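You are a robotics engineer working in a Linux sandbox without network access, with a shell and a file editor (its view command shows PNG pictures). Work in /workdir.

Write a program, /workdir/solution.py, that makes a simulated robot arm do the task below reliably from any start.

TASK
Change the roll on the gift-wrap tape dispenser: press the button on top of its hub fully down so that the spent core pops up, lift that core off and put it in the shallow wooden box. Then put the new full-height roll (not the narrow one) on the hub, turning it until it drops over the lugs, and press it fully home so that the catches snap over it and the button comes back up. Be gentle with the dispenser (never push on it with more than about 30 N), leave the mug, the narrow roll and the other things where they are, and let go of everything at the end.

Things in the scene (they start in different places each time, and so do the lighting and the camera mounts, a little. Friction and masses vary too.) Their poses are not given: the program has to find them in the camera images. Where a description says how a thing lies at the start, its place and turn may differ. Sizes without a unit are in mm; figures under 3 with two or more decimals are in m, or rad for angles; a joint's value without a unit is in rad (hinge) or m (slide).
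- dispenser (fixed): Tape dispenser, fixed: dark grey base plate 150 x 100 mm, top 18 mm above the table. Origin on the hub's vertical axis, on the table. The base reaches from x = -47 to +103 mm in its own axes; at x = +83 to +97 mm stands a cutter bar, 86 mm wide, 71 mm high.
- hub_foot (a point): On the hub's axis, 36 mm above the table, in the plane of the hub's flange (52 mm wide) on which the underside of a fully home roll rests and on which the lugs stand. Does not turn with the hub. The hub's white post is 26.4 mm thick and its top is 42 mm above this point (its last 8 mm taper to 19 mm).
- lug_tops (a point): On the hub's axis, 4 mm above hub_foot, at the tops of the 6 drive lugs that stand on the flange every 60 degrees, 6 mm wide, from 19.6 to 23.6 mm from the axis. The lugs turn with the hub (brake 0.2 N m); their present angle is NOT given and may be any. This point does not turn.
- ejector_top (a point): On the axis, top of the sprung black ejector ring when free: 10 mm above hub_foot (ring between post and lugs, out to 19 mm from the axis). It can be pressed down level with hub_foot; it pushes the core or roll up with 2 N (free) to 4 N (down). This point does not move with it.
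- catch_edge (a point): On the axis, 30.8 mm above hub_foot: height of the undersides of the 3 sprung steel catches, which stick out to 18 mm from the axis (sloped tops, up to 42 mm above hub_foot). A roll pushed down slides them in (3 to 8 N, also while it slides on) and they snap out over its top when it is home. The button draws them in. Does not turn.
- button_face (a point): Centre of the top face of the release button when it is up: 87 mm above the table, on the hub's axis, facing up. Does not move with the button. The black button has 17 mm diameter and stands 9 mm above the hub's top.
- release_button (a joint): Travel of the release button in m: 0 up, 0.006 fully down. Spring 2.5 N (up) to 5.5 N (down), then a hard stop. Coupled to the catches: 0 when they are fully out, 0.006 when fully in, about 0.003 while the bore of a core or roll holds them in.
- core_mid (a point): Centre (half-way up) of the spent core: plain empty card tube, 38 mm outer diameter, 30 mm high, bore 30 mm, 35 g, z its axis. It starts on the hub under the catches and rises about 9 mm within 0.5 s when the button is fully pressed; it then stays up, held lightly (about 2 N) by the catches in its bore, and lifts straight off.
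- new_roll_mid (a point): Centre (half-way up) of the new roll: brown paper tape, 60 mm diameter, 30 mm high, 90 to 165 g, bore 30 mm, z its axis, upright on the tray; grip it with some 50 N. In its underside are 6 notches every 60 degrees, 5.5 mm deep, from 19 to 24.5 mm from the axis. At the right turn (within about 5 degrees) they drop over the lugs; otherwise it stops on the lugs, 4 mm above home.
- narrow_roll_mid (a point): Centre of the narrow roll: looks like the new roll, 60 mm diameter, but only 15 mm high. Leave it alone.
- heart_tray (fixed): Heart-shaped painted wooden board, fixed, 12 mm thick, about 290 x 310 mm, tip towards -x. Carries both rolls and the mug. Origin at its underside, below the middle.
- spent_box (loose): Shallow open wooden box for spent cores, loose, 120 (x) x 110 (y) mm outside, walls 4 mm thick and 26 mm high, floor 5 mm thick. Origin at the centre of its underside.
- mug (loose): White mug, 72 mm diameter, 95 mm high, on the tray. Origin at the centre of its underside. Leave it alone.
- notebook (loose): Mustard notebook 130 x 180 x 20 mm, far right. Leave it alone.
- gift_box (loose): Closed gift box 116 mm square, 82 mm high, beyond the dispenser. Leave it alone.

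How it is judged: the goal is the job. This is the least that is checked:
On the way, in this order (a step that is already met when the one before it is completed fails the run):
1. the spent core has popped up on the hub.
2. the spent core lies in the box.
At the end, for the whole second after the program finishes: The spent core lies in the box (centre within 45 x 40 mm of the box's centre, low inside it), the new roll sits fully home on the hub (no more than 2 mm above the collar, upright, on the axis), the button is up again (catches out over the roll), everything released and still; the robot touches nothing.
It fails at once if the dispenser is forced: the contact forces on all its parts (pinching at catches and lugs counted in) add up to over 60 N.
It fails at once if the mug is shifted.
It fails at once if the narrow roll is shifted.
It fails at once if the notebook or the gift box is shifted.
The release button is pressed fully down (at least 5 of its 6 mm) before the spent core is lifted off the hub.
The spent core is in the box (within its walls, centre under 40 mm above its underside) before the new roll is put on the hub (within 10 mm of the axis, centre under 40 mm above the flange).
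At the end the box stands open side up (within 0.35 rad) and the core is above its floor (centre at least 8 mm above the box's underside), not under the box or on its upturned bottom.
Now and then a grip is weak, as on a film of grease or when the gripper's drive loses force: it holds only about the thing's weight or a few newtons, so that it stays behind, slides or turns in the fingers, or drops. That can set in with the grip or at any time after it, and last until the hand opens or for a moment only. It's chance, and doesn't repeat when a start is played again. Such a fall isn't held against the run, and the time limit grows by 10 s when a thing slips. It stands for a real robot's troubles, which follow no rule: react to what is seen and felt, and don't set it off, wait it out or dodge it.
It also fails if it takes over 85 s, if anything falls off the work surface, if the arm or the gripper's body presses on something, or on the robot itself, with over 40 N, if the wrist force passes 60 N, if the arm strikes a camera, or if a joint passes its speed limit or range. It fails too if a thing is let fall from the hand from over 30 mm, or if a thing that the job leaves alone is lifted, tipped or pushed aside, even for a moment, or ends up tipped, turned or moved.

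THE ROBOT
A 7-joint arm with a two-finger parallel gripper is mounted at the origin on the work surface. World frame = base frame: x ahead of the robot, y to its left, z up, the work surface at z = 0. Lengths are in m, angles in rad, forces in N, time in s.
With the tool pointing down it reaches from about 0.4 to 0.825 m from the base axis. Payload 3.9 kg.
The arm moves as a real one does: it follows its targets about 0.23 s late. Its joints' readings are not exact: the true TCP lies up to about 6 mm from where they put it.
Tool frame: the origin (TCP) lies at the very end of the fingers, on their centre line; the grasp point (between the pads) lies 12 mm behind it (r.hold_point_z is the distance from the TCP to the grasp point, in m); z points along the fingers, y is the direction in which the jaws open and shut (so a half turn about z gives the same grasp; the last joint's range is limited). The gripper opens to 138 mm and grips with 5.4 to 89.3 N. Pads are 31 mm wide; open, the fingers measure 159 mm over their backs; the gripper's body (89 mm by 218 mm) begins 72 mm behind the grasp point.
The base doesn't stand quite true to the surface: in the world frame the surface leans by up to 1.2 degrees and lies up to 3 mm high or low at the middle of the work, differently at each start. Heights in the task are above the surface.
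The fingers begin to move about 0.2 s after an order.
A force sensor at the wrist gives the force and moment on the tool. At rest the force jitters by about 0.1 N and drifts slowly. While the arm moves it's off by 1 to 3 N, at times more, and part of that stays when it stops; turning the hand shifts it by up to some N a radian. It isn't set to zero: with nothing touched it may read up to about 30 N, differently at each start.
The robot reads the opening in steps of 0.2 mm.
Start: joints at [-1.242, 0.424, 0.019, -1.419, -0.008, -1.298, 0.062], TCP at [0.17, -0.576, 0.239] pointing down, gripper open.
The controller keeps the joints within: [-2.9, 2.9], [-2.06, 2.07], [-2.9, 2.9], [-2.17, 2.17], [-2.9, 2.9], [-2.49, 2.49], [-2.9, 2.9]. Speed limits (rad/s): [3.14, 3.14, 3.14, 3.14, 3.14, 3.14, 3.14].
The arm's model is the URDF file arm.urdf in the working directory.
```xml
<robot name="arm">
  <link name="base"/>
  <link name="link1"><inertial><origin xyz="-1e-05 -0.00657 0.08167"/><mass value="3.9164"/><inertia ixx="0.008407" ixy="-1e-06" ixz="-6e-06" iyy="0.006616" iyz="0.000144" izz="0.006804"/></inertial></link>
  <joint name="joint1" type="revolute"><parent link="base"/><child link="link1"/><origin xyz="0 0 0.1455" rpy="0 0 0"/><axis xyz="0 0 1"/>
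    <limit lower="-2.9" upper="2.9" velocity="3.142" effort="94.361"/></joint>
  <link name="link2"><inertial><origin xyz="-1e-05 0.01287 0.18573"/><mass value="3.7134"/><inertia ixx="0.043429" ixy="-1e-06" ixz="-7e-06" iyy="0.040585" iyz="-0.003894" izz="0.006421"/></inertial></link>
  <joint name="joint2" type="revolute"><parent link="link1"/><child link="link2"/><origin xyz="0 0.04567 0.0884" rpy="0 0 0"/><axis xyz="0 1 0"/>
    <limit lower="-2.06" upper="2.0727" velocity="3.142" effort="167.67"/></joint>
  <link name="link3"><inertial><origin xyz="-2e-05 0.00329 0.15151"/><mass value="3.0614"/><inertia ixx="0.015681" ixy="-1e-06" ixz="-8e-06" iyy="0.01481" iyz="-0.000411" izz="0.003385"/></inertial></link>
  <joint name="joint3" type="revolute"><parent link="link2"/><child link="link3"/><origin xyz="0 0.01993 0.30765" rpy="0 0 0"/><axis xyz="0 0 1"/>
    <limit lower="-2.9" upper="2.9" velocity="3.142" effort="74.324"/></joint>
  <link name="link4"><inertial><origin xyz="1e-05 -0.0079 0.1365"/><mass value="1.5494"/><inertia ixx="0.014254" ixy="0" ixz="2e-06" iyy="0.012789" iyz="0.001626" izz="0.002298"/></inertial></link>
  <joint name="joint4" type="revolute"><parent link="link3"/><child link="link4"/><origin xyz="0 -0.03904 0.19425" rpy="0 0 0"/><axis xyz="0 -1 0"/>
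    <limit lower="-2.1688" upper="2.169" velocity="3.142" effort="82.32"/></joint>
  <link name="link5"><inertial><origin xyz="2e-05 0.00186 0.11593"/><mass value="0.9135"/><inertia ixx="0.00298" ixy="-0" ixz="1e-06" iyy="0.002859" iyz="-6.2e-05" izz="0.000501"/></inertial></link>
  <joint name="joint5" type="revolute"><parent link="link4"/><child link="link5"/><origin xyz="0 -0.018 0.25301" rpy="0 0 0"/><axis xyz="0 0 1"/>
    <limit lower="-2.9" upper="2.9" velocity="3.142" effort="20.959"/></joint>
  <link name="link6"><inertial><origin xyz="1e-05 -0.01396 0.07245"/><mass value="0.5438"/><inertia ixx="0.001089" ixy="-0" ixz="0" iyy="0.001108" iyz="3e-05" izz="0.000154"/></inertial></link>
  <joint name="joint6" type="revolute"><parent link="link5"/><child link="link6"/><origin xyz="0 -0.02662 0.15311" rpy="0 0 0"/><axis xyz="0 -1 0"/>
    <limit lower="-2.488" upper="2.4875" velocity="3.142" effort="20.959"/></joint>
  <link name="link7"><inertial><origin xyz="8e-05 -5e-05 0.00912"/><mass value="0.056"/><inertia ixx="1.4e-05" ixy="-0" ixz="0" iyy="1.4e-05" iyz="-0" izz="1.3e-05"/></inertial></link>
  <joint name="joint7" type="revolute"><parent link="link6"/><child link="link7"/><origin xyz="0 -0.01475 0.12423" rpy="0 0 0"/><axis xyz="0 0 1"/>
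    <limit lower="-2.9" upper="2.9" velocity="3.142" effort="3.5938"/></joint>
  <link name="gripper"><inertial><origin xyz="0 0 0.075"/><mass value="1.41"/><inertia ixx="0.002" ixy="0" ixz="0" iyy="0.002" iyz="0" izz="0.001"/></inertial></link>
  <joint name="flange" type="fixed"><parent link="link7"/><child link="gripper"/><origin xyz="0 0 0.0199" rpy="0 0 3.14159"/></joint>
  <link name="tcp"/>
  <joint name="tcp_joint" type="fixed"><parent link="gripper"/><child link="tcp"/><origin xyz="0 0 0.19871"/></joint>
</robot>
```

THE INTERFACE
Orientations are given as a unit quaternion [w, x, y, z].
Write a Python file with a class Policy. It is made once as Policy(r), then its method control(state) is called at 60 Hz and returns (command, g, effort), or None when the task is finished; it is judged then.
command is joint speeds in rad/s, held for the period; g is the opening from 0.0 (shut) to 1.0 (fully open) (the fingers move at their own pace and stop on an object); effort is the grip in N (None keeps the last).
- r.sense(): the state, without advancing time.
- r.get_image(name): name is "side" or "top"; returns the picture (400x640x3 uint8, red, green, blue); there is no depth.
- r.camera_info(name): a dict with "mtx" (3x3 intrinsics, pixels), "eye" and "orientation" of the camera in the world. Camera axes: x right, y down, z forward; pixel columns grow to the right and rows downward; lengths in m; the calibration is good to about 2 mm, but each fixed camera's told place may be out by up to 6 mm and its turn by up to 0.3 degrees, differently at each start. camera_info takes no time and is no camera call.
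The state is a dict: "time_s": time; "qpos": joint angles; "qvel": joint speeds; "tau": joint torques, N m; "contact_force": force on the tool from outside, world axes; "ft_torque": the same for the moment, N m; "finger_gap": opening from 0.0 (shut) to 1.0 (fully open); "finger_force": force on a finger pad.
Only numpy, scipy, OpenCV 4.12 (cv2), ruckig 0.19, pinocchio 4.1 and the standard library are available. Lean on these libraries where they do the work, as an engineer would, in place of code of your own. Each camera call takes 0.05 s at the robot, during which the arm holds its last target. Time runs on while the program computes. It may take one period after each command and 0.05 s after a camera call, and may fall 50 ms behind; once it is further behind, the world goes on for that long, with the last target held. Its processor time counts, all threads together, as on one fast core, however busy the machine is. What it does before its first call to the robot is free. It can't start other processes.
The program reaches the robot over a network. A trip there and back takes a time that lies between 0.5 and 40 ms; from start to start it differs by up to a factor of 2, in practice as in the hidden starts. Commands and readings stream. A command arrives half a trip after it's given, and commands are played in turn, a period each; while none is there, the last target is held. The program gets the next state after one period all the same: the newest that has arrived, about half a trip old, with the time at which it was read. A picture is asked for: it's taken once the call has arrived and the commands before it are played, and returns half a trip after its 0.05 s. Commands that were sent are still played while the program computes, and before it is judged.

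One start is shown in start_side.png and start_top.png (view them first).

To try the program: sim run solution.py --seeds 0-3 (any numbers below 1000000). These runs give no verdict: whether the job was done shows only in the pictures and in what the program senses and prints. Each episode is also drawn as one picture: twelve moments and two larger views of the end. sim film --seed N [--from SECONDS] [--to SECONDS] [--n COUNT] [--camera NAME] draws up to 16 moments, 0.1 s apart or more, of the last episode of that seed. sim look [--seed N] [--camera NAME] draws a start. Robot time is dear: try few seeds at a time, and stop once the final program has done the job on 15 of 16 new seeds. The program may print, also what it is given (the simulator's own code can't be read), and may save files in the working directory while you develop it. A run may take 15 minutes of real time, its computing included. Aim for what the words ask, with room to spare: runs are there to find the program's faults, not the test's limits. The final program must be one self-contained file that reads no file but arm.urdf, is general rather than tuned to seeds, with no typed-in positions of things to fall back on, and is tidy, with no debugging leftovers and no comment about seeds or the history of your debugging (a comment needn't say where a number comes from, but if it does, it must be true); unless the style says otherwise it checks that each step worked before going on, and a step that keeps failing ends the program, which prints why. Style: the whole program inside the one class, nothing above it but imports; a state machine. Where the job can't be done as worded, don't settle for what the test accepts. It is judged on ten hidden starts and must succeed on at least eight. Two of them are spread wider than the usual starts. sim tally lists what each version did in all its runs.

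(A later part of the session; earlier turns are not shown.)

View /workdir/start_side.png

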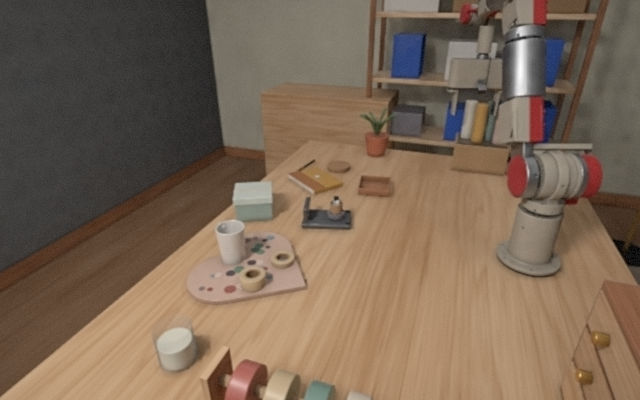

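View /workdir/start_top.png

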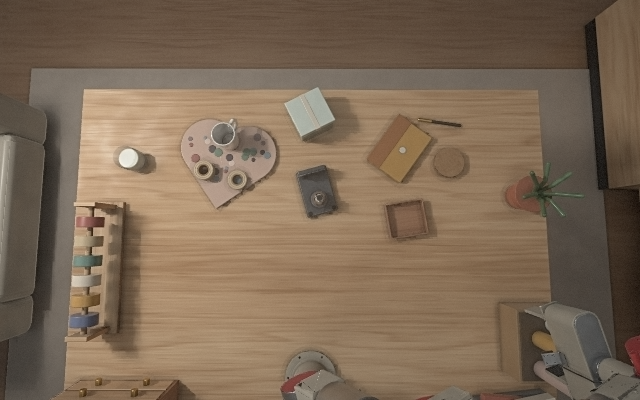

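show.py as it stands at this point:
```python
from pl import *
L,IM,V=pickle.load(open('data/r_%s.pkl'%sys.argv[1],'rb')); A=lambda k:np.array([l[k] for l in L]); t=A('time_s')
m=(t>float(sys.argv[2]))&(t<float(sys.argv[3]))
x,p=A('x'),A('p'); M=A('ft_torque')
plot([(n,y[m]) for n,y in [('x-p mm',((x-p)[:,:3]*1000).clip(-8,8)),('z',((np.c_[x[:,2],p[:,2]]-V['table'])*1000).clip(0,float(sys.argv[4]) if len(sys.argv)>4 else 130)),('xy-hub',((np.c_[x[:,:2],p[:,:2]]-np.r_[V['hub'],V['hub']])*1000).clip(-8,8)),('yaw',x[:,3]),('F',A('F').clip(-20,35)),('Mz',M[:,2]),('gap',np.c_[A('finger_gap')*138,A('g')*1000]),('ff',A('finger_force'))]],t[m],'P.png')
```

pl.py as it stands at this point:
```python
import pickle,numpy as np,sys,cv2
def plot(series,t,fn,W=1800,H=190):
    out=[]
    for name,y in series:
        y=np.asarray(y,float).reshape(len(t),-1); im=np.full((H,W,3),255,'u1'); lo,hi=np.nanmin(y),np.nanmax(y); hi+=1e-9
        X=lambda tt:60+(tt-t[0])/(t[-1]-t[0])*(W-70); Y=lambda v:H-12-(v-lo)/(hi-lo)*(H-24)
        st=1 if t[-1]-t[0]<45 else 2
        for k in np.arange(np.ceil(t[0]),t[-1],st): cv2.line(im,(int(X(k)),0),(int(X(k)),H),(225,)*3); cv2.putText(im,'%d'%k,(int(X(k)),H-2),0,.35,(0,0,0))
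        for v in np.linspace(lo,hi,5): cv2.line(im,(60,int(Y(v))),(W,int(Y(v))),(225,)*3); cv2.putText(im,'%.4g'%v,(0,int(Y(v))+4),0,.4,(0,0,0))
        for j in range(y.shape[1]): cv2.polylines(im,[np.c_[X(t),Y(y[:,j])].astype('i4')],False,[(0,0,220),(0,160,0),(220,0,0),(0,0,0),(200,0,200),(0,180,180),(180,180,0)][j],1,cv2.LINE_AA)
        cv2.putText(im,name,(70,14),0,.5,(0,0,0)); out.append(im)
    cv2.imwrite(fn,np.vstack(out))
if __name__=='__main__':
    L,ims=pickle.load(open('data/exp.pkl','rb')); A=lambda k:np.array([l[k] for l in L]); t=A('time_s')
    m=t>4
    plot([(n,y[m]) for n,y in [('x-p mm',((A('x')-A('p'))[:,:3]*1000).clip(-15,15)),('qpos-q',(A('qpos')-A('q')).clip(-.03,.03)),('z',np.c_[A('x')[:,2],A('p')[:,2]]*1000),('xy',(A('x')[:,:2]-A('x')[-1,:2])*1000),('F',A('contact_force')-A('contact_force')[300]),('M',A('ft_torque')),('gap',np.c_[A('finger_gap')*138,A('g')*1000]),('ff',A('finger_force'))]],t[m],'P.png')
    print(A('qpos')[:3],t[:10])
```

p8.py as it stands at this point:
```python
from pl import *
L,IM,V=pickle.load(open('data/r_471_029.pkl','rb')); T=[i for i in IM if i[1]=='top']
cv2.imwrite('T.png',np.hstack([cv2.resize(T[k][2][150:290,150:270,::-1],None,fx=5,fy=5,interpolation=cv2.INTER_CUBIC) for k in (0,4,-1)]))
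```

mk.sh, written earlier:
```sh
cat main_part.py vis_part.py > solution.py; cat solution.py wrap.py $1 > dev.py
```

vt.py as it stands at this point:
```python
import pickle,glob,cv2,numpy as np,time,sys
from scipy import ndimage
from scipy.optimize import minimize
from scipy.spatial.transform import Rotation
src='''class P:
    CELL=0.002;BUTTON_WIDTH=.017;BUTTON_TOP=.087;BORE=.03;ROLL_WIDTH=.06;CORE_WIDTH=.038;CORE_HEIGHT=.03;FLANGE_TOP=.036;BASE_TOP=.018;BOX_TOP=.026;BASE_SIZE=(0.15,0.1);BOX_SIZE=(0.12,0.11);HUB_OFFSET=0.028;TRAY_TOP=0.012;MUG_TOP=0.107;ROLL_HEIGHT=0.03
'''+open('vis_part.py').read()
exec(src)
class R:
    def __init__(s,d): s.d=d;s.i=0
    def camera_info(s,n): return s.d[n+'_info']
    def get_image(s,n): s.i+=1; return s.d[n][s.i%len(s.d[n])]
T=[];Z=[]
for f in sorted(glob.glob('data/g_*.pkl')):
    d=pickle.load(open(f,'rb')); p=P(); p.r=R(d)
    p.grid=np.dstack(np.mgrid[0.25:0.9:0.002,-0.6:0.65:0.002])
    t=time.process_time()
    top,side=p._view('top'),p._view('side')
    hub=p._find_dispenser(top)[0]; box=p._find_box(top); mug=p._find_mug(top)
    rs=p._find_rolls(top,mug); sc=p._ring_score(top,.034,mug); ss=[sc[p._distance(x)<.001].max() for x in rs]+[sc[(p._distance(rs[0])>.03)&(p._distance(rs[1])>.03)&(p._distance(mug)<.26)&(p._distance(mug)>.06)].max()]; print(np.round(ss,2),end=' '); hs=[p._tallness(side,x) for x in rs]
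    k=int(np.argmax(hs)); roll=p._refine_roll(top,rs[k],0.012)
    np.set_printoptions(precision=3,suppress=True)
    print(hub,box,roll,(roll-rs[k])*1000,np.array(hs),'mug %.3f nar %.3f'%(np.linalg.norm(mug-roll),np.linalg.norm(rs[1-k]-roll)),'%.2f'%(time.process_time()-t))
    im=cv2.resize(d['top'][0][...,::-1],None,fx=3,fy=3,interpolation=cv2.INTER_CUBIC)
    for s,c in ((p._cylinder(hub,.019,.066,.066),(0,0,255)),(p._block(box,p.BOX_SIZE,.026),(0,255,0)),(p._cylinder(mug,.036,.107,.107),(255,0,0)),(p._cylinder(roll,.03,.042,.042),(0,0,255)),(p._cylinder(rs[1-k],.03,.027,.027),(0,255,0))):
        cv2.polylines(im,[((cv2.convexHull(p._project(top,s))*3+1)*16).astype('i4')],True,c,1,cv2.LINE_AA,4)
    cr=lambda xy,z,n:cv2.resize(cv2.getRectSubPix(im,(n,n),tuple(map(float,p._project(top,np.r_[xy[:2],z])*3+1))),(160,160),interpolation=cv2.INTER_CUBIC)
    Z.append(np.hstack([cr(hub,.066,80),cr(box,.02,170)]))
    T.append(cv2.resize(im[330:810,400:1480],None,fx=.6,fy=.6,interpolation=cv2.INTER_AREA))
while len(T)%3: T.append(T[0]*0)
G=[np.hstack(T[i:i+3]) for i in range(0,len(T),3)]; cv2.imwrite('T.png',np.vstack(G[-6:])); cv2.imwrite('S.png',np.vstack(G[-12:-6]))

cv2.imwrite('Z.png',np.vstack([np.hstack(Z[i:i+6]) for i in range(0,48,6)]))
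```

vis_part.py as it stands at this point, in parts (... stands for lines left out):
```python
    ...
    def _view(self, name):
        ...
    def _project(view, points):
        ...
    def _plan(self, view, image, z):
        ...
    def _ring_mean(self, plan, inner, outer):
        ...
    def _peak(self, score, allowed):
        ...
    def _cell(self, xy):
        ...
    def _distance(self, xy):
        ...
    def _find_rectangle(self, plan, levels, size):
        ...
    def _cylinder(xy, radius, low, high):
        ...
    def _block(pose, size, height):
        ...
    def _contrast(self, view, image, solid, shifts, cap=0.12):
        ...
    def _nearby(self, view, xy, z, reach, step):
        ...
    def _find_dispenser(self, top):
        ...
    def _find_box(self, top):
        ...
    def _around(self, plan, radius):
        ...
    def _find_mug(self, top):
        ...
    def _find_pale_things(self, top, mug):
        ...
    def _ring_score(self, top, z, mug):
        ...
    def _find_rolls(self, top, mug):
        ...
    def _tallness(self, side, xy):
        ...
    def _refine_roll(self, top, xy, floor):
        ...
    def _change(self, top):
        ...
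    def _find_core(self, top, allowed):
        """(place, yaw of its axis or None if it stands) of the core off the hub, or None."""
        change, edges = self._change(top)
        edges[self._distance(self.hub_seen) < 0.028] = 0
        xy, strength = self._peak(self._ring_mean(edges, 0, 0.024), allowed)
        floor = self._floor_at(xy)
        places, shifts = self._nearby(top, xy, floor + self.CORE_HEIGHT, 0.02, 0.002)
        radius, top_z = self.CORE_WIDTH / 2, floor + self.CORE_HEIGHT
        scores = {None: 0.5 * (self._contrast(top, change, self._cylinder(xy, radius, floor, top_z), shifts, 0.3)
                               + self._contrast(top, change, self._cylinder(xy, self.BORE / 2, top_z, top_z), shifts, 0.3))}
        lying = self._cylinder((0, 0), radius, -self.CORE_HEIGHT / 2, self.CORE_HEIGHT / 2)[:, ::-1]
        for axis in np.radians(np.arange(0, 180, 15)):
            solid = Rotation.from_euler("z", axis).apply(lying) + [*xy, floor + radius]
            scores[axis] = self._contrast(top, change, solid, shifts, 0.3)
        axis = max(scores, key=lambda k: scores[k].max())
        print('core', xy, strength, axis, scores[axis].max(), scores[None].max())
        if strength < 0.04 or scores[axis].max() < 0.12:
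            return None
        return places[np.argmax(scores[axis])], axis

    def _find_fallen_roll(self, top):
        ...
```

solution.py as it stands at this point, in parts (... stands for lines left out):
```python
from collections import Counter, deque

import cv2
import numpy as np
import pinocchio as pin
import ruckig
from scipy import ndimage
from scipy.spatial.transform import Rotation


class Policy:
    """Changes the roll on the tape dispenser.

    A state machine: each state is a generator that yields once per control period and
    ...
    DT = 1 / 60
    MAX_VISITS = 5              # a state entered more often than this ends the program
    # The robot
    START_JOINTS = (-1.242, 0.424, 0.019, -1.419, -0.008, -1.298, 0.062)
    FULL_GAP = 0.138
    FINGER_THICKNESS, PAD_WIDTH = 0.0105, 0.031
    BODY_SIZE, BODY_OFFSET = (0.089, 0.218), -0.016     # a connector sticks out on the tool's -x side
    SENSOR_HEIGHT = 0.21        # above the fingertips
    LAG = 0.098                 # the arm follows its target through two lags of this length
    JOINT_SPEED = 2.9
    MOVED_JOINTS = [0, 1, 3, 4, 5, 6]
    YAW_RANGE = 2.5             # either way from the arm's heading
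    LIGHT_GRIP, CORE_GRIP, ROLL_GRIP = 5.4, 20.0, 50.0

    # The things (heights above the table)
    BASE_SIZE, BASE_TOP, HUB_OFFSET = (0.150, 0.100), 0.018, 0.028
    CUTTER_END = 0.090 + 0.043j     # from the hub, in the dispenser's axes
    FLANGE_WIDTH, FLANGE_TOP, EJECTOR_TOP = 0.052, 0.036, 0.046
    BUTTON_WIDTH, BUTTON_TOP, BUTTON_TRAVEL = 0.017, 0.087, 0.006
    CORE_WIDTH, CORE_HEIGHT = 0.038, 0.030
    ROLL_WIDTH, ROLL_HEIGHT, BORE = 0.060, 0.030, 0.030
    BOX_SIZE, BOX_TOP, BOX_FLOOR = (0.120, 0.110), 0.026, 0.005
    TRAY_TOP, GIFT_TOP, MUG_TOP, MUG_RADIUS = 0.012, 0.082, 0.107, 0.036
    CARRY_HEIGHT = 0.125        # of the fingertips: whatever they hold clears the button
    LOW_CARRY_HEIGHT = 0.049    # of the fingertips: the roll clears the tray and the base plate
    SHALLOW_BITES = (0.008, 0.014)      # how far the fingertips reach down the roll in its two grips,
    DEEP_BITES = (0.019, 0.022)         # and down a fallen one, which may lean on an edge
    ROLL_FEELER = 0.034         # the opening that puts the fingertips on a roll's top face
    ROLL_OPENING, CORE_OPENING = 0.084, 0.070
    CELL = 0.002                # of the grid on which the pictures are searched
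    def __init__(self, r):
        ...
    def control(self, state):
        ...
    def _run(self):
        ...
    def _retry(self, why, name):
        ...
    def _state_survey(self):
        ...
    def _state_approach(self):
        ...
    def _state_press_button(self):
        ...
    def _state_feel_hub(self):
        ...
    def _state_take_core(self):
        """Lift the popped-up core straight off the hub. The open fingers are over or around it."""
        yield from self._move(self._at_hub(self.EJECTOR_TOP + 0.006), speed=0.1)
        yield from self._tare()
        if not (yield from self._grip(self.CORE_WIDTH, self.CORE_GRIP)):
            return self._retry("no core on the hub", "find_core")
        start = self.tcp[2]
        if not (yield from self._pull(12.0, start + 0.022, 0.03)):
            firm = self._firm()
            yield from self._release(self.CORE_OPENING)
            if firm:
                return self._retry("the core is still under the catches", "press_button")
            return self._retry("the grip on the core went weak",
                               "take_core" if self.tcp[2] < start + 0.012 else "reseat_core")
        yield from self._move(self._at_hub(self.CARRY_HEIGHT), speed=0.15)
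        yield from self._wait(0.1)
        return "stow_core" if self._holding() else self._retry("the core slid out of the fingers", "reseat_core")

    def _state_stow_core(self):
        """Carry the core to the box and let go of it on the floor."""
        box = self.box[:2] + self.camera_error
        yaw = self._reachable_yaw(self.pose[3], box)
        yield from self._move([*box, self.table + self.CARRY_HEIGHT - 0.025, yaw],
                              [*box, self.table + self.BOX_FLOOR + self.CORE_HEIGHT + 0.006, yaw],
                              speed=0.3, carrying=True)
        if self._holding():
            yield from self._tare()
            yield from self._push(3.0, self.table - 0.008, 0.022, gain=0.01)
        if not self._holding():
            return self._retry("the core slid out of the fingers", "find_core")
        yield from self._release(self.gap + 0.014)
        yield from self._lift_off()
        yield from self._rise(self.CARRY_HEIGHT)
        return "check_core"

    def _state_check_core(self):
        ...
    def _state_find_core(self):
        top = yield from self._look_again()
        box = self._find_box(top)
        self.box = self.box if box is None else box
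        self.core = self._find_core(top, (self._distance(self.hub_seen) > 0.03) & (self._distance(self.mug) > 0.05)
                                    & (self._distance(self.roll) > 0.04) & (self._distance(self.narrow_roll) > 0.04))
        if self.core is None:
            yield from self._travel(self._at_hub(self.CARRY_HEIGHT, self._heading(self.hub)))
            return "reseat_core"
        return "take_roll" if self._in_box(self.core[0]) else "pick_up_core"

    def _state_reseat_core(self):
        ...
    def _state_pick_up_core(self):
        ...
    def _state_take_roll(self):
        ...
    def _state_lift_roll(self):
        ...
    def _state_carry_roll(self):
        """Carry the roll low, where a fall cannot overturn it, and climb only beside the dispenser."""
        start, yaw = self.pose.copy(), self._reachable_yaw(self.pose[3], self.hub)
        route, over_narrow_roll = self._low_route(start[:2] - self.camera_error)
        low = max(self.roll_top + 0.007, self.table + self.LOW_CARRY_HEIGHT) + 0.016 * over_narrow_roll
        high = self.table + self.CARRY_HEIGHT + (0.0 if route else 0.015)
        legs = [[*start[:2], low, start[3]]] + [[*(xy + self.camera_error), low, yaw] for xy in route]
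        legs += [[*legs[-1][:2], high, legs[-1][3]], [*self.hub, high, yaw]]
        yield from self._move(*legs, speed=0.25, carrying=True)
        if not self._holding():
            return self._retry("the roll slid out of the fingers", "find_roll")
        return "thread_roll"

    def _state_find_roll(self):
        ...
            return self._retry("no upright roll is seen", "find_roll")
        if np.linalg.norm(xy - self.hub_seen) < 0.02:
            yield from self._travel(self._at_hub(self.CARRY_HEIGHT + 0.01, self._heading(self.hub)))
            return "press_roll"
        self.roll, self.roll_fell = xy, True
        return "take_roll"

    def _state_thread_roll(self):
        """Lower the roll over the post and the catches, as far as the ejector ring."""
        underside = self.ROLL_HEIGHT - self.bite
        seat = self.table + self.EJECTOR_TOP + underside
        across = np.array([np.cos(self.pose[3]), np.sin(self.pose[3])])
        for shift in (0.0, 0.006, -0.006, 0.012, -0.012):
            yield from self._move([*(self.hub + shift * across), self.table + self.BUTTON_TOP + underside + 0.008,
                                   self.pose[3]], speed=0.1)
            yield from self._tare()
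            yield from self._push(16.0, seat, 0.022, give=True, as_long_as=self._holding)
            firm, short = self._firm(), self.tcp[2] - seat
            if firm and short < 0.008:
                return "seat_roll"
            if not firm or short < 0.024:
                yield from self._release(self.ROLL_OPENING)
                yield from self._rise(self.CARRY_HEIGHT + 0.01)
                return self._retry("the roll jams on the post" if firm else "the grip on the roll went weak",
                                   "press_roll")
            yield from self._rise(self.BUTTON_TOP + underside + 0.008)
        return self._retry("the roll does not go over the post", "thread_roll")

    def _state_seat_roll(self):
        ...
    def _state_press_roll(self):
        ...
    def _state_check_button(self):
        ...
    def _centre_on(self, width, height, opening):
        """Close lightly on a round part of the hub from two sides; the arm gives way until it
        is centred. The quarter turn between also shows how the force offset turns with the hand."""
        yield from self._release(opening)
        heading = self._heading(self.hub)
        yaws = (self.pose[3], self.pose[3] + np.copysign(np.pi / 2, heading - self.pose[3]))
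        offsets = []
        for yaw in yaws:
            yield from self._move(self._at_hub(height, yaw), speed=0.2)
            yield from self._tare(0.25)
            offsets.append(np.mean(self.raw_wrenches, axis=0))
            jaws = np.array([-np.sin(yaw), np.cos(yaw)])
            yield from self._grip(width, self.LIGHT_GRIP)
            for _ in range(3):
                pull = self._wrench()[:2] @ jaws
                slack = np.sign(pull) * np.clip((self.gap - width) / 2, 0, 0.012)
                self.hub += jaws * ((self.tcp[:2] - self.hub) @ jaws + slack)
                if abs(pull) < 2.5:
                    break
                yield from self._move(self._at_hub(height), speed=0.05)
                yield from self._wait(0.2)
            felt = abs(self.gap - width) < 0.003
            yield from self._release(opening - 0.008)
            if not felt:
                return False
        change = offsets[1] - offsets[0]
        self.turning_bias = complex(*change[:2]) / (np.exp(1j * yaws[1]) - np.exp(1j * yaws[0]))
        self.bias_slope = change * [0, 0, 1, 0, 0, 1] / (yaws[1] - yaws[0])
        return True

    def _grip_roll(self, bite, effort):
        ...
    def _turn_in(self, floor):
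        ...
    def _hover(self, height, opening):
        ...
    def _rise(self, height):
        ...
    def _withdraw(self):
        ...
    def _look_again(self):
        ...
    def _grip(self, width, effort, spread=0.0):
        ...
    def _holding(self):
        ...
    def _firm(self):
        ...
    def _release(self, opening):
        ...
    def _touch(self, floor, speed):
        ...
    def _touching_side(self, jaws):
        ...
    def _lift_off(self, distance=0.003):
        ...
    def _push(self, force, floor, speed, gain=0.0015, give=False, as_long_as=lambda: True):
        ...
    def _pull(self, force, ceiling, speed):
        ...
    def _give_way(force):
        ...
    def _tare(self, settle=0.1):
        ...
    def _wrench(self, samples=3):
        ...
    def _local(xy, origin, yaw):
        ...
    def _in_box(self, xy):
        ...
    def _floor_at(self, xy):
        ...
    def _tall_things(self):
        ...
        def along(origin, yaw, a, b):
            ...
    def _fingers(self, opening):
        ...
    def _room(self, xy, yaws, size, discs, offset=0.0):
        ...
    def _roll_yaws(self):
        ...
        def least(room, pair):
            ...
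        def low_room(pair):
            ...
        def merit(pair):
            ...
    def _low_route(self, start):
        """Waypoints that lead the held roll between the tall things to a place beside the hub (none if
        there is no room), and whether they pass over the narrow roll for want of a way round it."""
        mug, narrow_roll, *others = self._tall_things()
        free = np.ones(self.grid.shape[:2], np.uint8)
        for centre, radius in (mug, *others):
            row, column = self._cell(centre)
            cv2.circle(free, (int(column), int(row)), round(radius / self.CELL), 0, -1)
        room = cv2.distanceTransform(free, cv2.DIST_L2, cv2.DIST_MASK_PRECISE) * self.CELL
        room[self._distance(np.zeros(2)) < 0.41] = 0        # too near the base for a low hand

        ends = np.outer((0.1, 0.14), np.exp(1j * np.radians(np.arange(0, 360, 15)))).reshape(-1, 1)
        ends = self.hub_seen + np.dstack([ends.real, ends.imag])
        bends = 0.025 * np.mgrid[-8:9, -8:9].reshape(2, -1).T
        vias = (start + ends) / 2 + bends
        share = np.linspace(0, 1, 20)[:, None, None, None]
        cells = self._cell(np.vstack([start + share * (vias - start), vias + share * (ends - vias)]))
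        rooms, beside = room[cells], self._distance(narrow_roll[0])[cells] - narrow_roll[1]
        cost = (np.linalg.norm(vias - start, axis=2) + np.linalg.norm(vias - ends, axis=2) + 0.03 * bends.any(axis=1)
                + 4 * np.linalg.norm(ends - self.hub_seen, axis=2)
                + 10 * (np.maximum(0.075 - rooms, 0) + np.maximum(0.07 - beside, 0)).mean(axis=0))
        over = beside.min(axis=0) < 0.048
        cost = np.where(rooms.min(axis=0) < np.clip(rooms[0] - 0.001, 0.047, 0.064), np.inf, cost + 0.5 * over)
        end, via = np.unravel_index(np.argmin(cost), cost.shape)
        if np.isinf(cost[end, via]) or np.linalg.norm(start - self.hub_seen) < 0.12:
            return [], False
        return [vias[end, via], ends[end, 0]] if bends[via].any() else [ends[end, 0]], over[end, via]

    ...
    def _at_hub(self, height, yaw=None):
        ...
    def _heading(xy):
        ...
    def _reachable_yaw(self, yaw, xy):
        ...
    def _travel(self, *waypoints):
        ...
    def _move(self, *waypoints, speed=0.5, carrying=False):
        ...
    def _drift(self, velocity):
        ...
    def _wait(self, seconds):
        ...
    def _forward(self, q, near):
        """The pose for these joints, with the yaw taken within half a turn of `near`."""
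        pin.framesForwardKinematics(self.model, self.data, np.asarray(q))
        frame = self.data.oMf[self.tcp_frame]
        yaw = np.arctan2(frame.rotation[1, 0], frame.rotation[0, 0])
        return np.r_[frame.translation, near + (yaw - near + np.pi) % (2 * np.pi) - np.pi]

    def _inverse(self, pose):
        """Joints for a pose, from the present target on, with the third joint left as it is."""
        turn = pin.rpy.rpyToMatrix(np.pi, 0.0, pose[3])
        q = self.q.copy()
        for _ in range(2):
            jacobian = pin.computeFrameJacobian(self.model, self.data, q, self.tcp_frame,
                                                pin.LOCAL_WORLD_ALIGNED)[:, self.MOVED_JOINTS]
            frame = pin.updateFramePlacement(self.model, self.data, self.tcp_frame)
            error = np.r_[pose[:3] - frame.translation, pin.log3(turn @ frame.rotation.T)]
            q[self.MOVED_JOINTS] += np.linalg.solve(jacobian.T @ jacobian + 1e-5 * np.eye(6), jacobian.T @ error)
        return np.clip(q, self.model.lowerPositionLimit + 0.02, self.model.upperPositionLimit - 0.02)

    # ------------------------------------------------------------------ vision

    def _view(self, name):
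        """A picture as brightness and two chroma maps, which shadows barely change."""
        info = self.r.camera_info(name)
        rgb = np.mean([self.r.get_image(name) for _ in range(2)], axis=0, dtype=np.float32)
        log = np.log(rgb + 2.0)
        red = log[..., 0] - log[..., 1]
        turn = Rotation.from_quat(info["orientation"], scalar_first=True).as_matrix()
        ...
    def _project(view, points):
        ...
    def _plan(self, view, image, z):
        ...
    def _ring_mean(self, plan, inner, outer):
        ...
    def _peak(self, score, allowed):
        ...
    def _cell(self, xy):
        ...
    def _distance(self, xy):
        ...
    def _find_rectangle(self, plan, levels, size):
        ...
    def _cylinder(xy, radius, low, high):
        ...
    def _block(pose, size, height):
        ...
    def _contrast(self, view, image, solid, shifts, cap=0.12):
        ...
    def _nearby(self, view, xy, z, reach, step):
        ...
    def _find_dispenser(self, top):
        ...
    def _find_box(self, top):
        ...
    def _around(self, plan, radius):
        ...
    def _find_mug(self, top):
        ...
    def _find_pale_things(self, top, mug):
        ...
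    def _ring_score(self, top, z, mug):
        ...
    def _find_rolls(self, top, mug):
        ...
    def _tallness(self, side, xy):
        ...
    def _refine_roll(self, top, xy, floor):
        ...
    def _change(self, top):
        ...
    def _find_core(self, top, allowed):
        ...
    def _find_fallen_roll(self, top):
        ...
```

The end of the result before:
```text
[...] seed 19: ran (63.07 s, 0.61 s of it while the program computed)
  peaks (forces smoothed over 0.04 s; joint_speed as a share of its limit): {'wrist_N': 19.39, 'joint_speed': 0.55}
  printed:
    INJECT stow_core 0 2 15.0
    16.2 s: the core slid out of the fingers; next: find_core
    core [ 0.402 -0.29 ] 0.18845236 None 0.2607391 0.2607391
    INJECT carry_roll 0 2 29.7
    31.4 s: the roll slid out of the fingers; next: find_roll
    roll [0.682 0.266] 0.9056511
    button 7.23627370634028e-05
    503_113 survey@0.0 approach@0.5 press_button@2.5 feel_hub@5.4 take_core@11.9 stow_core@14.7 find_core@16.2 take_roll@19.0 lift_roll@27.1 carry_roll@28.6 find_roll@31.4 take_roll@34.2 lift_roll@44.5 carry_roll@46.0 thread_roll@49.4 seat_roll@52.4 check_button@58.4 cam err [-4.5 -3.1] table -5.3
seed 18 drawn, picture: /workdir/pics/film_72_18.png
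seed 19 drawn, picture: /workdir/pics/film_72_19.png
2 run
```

```bash
cd /workdir; python3 show.py 471_029 42 74 130
```

View /workdir/P.png

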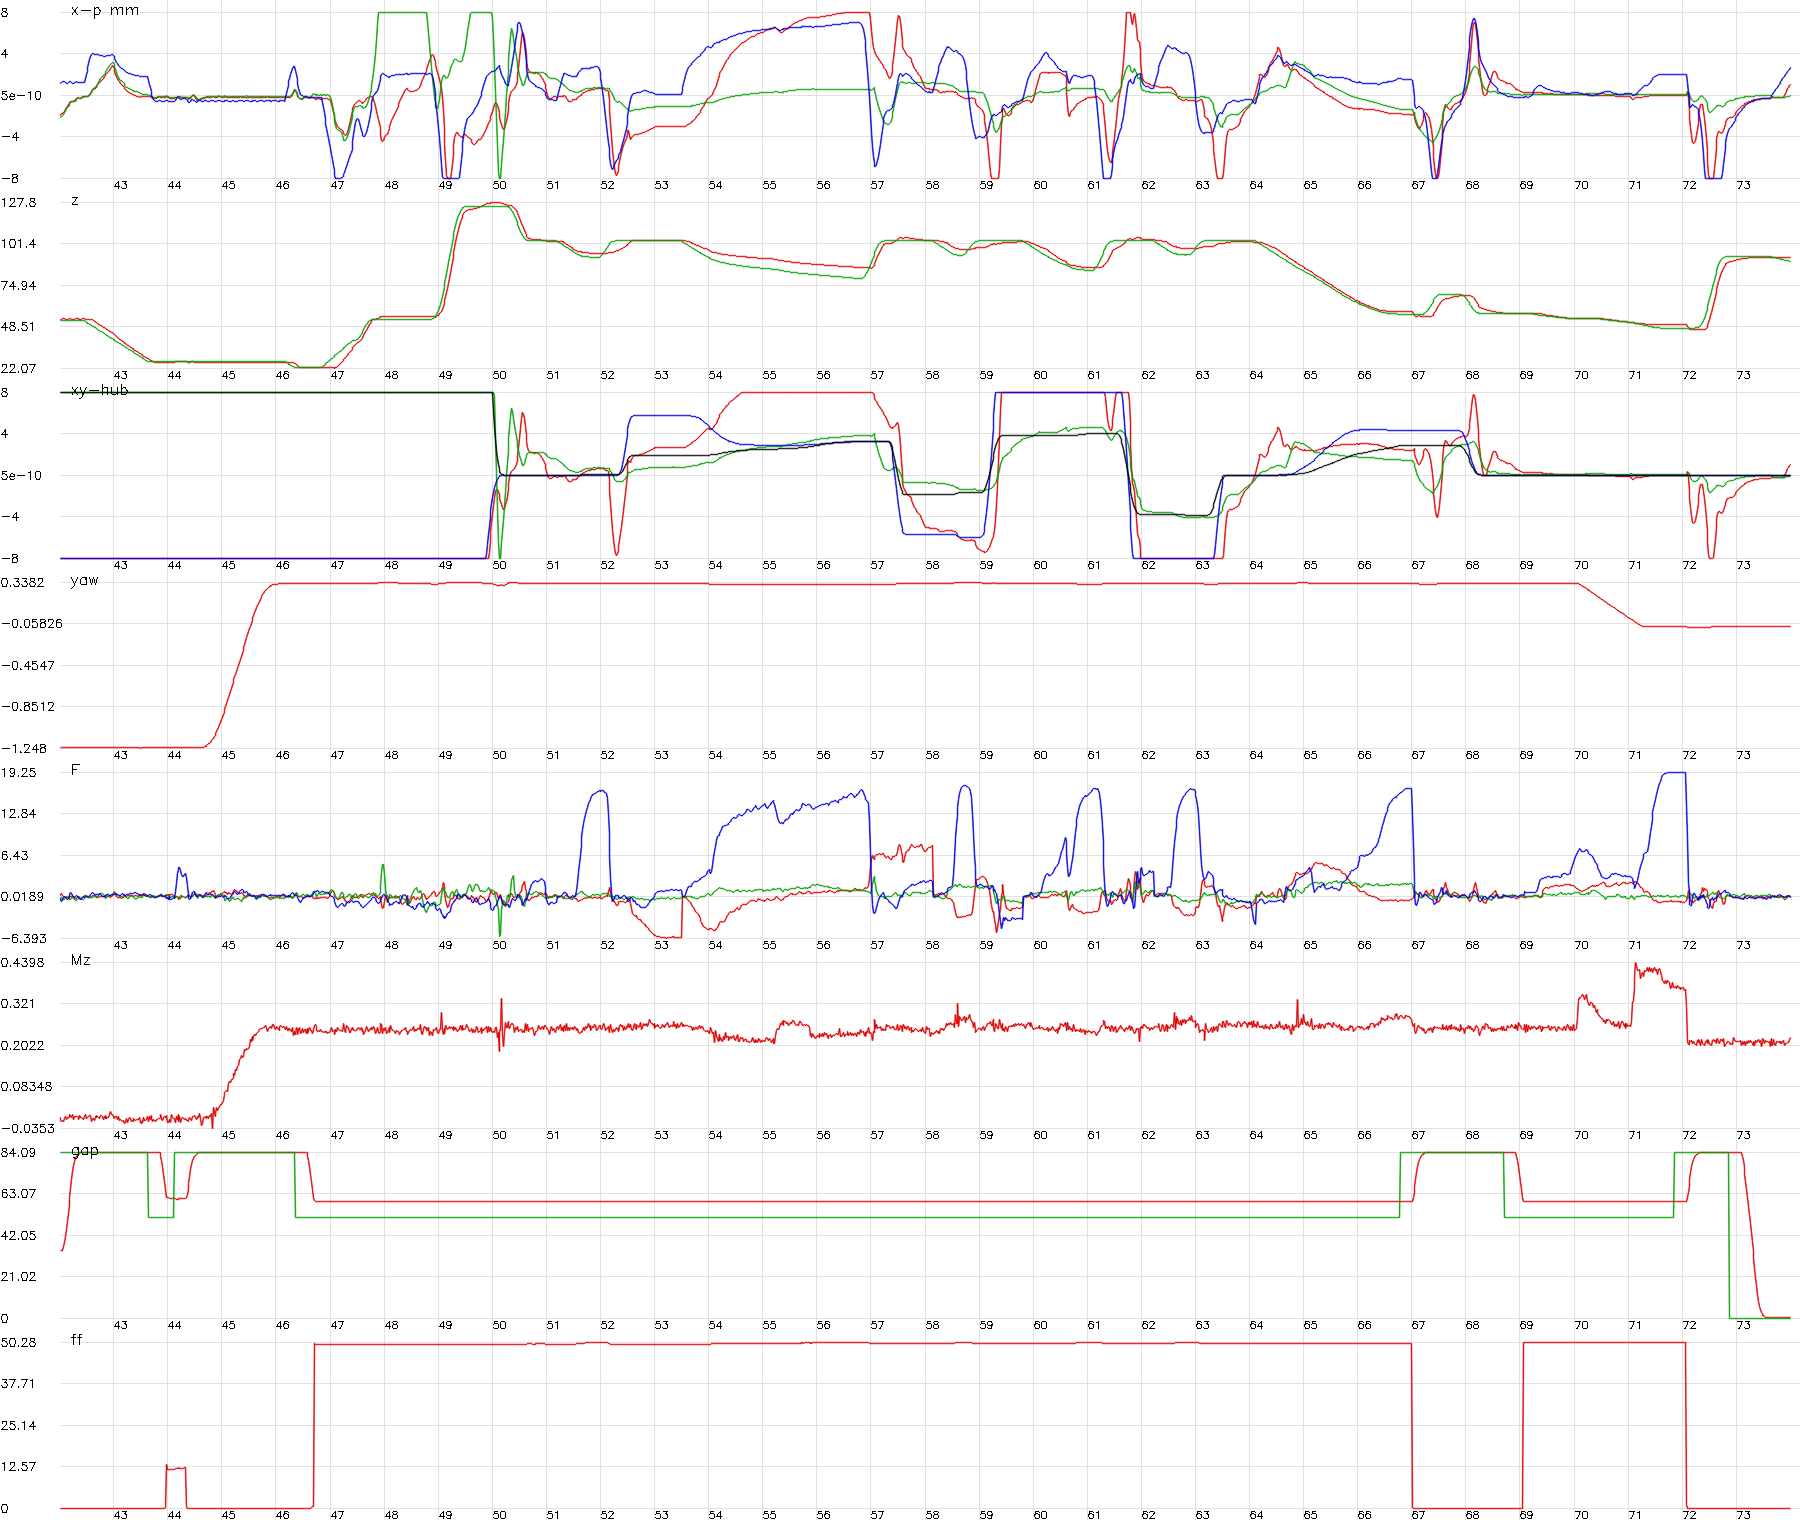

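```bash
cd /workdir; python3 - <<'E'
s=open('main_part.py').read()
def rep(a,b,new):
    global s
    i=s.index(a); j=s.index(b,i) if b else len(s); s=s[:i]+new+s[j:]
def sub(a,b):
    global s
    assert a in s,a
    s=s.replace(a,b)
sub('''        across = np.array([np.cos(self.pose[3]), np.sin(self.pose[3])])
''','''        above = self.BUTTON_TOP + underside + (0.018 if self.roll_fell else 0.008)
        along_pads = np.array([np.cos(self.pose[3]), np.sin(self.pose[3])])
''')
rep("            yield from self._move([*(self.hub + shift * across)","            yield from self._tare()","            yield from self._move([*(self.hub + shift * along_pads), self.table + above, self.pose[3]], speed=0.1)\n")
sub("self._rise(self.BUTTON_TOP + underside + 0.008)","self._rise(above)")
sub("        room[self._distance(np.zeros(2)) < 0.41] = 0        # too near the base for a low hand\n","        reach = self._distance(np.zeros(2))\n        room[(reach < 0.41) | (reach > 0.8)] = 0\n")
sub("from scipy.spatial","from scipy.optimize import lsq_linear\nfrom scipy.spatial")
rep("    def _inverse",None,'''    def _inverse(self, pose):
        """Joints for a pose, from the present target on, with the third joint left as it is.
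        At a joint limit the tool keeps its place and leans instead."""
        turn = pin.rpy.rpyToMatrix(np.pi, 0.0, pose[3])
        weights = np.array([1, 1, 1, 0.05, 0.05, 0.05])
        moved, q = self.MOVED_JOINTS, self.q.copy()
        low, high = self.model.lowerPositionLimit[moved] + 0.015, self.model.upperPositionLimit[moved] - 0.015
        for _ in range(2):
            jacobian = pin.computeFrameJacobian(self.model, self.data, q, self.tcp_frame, pin.LOCAL_WORLD_ALIGNED)
            frame = pin.updateFramePlacement(self.model, self.data, self.tcp_frame)
            error = np.r_[pose[:3] - frame.translation, pin.log3(turn @ frame.rotation.T)]
            bounds = np.maximum(low - q[moved], -0.2), np.minimum(high - q[moved], 0.2)
            q[moved] += lsq_linear(weights[:, None] * jacobian[:, moved], weights * error, bounds, method="bvls").x
        return q

''')
open('main_part.py','w').write(s)
E
cat > inj.py <<'E'
    def _state_stow_core(s):
        s.n = getattr(s, 'n', 0) + 1
        if s.n > 4: return (yield from super()._state_stow_core())
        z = [-.02 - .056j, -.052, -.02 - .06j, .03 - .054j][s.n - 1] * np.exp(1j * s.dispenser_yaw)
        yield from s._move([s.hub[0] + z.real, s.hub[1] + z.imag, s.table + [.115, .115, .09, .09][s.n - 1], s.pose[3]])
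        yield from s._release(0.06); yield from s._wait(.2)
        return 'find_core'
    def _state_take_roll(s):
        yield
        return 'done'
E
sh mk.sh inj.py; sim run dev.py --seeds 20
cat > inj2.py <<'E'
    def _state_approach(s):
        s.hub = s.hub + [0.018, -0.018]
        return (yield from super()._state_approach())
    def inject(s, out):
        t = s.state['time_s']; d = s.__dict__.setdefault('firm0', {}); used = s.__dict__.setdefault('used', set())
        key = len(s.ev); lim = {'take_core': .75, 'lift_roll': .6, 'thread_roll': 2.}
        if s.cur in lim and s._firm() and s.cur not in used: d[key] = t; used.add(s.cur)
        if key in d and t > d[key] + lim[s.cur] and s.opening < .055: return out[0], out[1], 5.4
        return out
E
sh mk.sh inj2.py; sim run dev.py --seeds 21
```

```text
seed 20: ran (60.13 s, 0.94 s of it while the program computed)
  peaks (forces smoothed over 0.04 s; joint_speed as a share of its limit): {'wrist_N': 10.36, 'joint_speed': 0.55}
  printed:
    core [ 0.49  -0.246] 0.15773363 None 0.23227274 0.23227274
    core [ 0.404 -0.14 ] 0.21410061 None 0.24988453 0.24988453
    core [ 0.484 -0.274] 0.1592936 None 0.2170595 0.2170595
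    core [ 0.544 -0.236] 0.08871602 1.5707963267948966 0.22667734 0.21432903
    core [ 0.37  -0.396] 0.054271486 1.5707963267948966 0.19076234 0.18658814
    530_143 survey@0.0 approach@0.6 press_button@2.5 feel_hub@5.2 take_core@11.4 stow_core@14.3 find_core@15.6 pick_up_core@17.8 stow_core@23.3 find_core@24.7 pick_up_core@26.8 stow_core@32.5 find_core@33.9 pick_up_core@36.0 stow_core@41.5 find_core@42.8 pick_up_core@44.9 stow_core@50.6 check_core@55.7 take_roll@57.5 cam err [0.9 4.6] table -1.7
seed 20 drawn, picture: /workdir/pics/film_73_20.png
1 run
seed 21: ran (46.31 s, 0.44 s of it while the program computed)
  peaks (forces smoothed over 0.04 s; joint_speed as a share of its limit): {'wrist_N': 11.39, 'joint_speed': 0.43}
  printed:
    9.4 s: the hub is not where it was seen; next: press_button
    18.0 s: the hub is not where it was seen; next: press_button
    26.3 s: the hub is not where it was seen; next: press_button
    34.9 s: the hub is not where it was seen; next: press_button
    43.5 s: the hub is not where it was seen; next: press_button
    Giving up: 'press_button' keeps failing (the hub is not where it was seen).
    588_005 survey@0.0 approach@0.6 press_button@2.8 press_button@9.4 press_button@18.0 press_button@26.3 press_button@34.9 cam err [0. 0.] table 0.0
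seed 21 drawn, picture: /workdir/pics/film_74_21.png
1 run
```

```bash
cd /workdir; python3 show.py 588_005 2 20 130; cat > p8.py <<'E'
from pl import *
L,IM,V=pickle.load(open('data/r_530_143.pkl','rb')); T=[i for i in IM if i[1]=='top']
cv2.imwrite('T.png',np.hstack([cv2.resize(T[k][2][160:280,330:470,::-1],None,fx=4,fy=4,interpolation=cv2.INTER_CUBIC) for k in (6,8,10)]))
E
python3 p8.py
```

View /workdir/P.png

View /workdir/T.png

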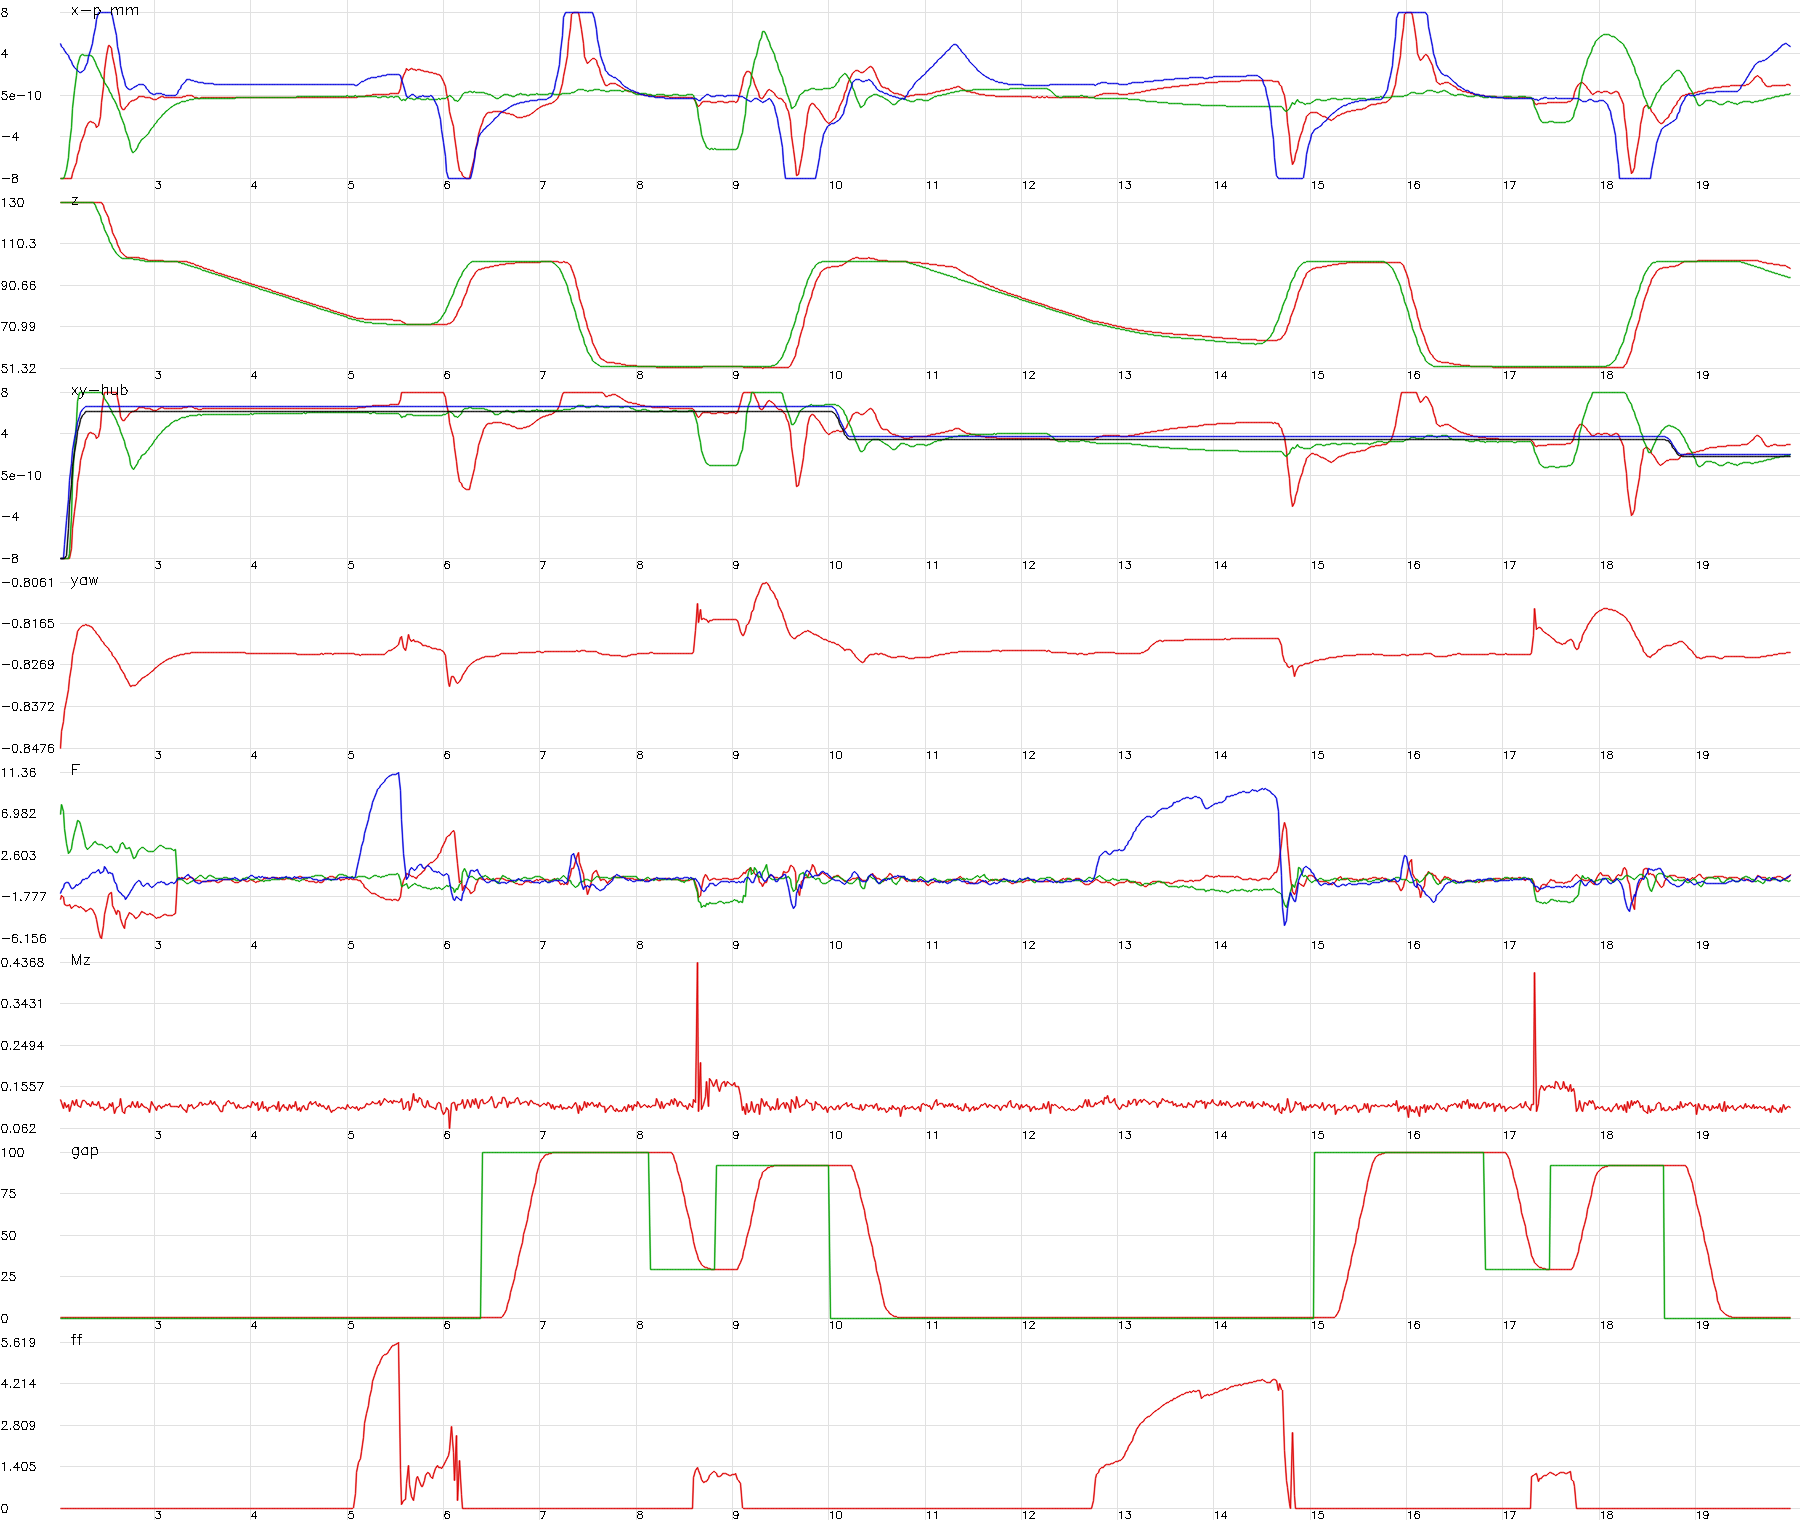

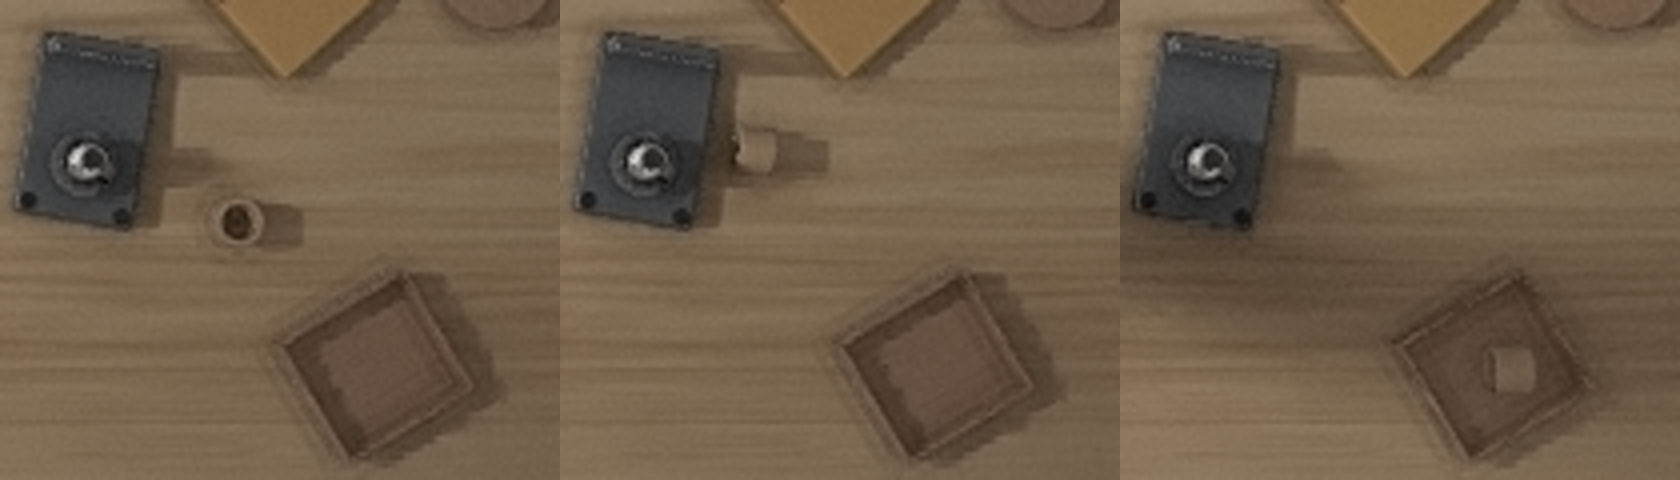

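```bash
cd /workdir; python3 - <<'E'
s=open('main_part.py').read()
def rep(a,b,new):
    global s
    i=s.index(a); j=s.index(b,i) if b else len(s); s=s[:i]+new+s[j:]
def sub(a,b):
    global s
    assert a in s,a
    s=s.replace(a,b)
sub('''        offsets = []
        for yaw in yaws:
''','''        offsets, felt = {}, {}
        for yaw in 2 * yaws:
''')
sub("offsets.append(np.mean(self.raw_wrenches, axis=0))","offsets[yaw] = np.mean(self.raw_wrenches, axis=0)")
sub('''            felt = abs(self.gap - width) < 0.003
            yield from self._release(opening - 0.008)
            if not felt:
                return False
        change = offsets[1] - offsets[0]
''','''            felt[yaw] = abs(self.gap - width) < 0.003
            yield from self._release(opening - 0.008)
            if sum(felt.values()) == 2:
                break
        else:
            return False
        change = offsets[yaws[1]] - offsets[yaws[0]]
''')
sub('''        self.core = self._find_core(top, (self._distance(self.hub_seen) > 0.03) & (self._distance(self.mug) > 0.05)
                                    & (self._distance(self.roll) > 0.04) & (self._distance(self.narrow_roll) > 0.04))
''','''        allowed = self._distance(np.zeros(2)) < self.REACH
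        for xy, radius in ((self.hub_seen, 0.03), (self.mug, 0.05), (self.roll, 0.04), (self.narrow_roll, 0.04)):
            allowed &= self._distance(xy) > radius
        self.core = self._find_core(top, allowed)
''')
sub("(reach > 0.8)","(reach > self.REACH)")
sub("    JOINT_SPEED = 2.9\n","    JOINT_SPEED = 2.9\n    REACH = 0.8\n")
open('main_part.py','w').write(s)
s=open('vis_part.py').read()
sub("strength < 0.04 or scores[axis].max() < 0.12","strength < 0.025 or scores[axis].max() < 0.13")
open('vis_part.py','w').write(s)
E
sh mk.sh inj2.py; sim run dev.py --seeds 21
```

```text
seed 21: ran (75.78 s, 0.51 s of it while the program computed)
  peaks (forces smoothed over 0.04 s; joint_speed as a share of its limit): {'wrist_N': 19.84, 'joint_speed': 0.65}
  printed:
    18.2 s: the button did not go fully down; next: press_button
    30.4 s: the grip on the core went weak; next: reseat_core
    core [ 0.352 -0.274] 0.1675011 None 0.24370798 0.24370798
    52.7 s: the roll did not come up firmly gripped; next: lift_roll
    60.9 s: the grip on the roll went weak; next: press_roll
    button -6.792934948798846e-05
    588_005 survey@0.0 approach@0.5 press_button@2.7 press_button@18.2 feel_hub@22.0 take_core@27.9 reseat_core@30.4 take_core@34.1 stow_core@37.0 check_core@42.0 take_roll@43.5 lift_roll@50.7 lift_roll@52.7 carry_roll@54.3 thread_roll@56.5 press_roll@60.9 seat_roll@65.4 check_button@71.0 cam err [-7.6 -5.2] table -2.4
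seed 21 drawn, picture: /workdir/pics/film_75_21.png
1 run
```

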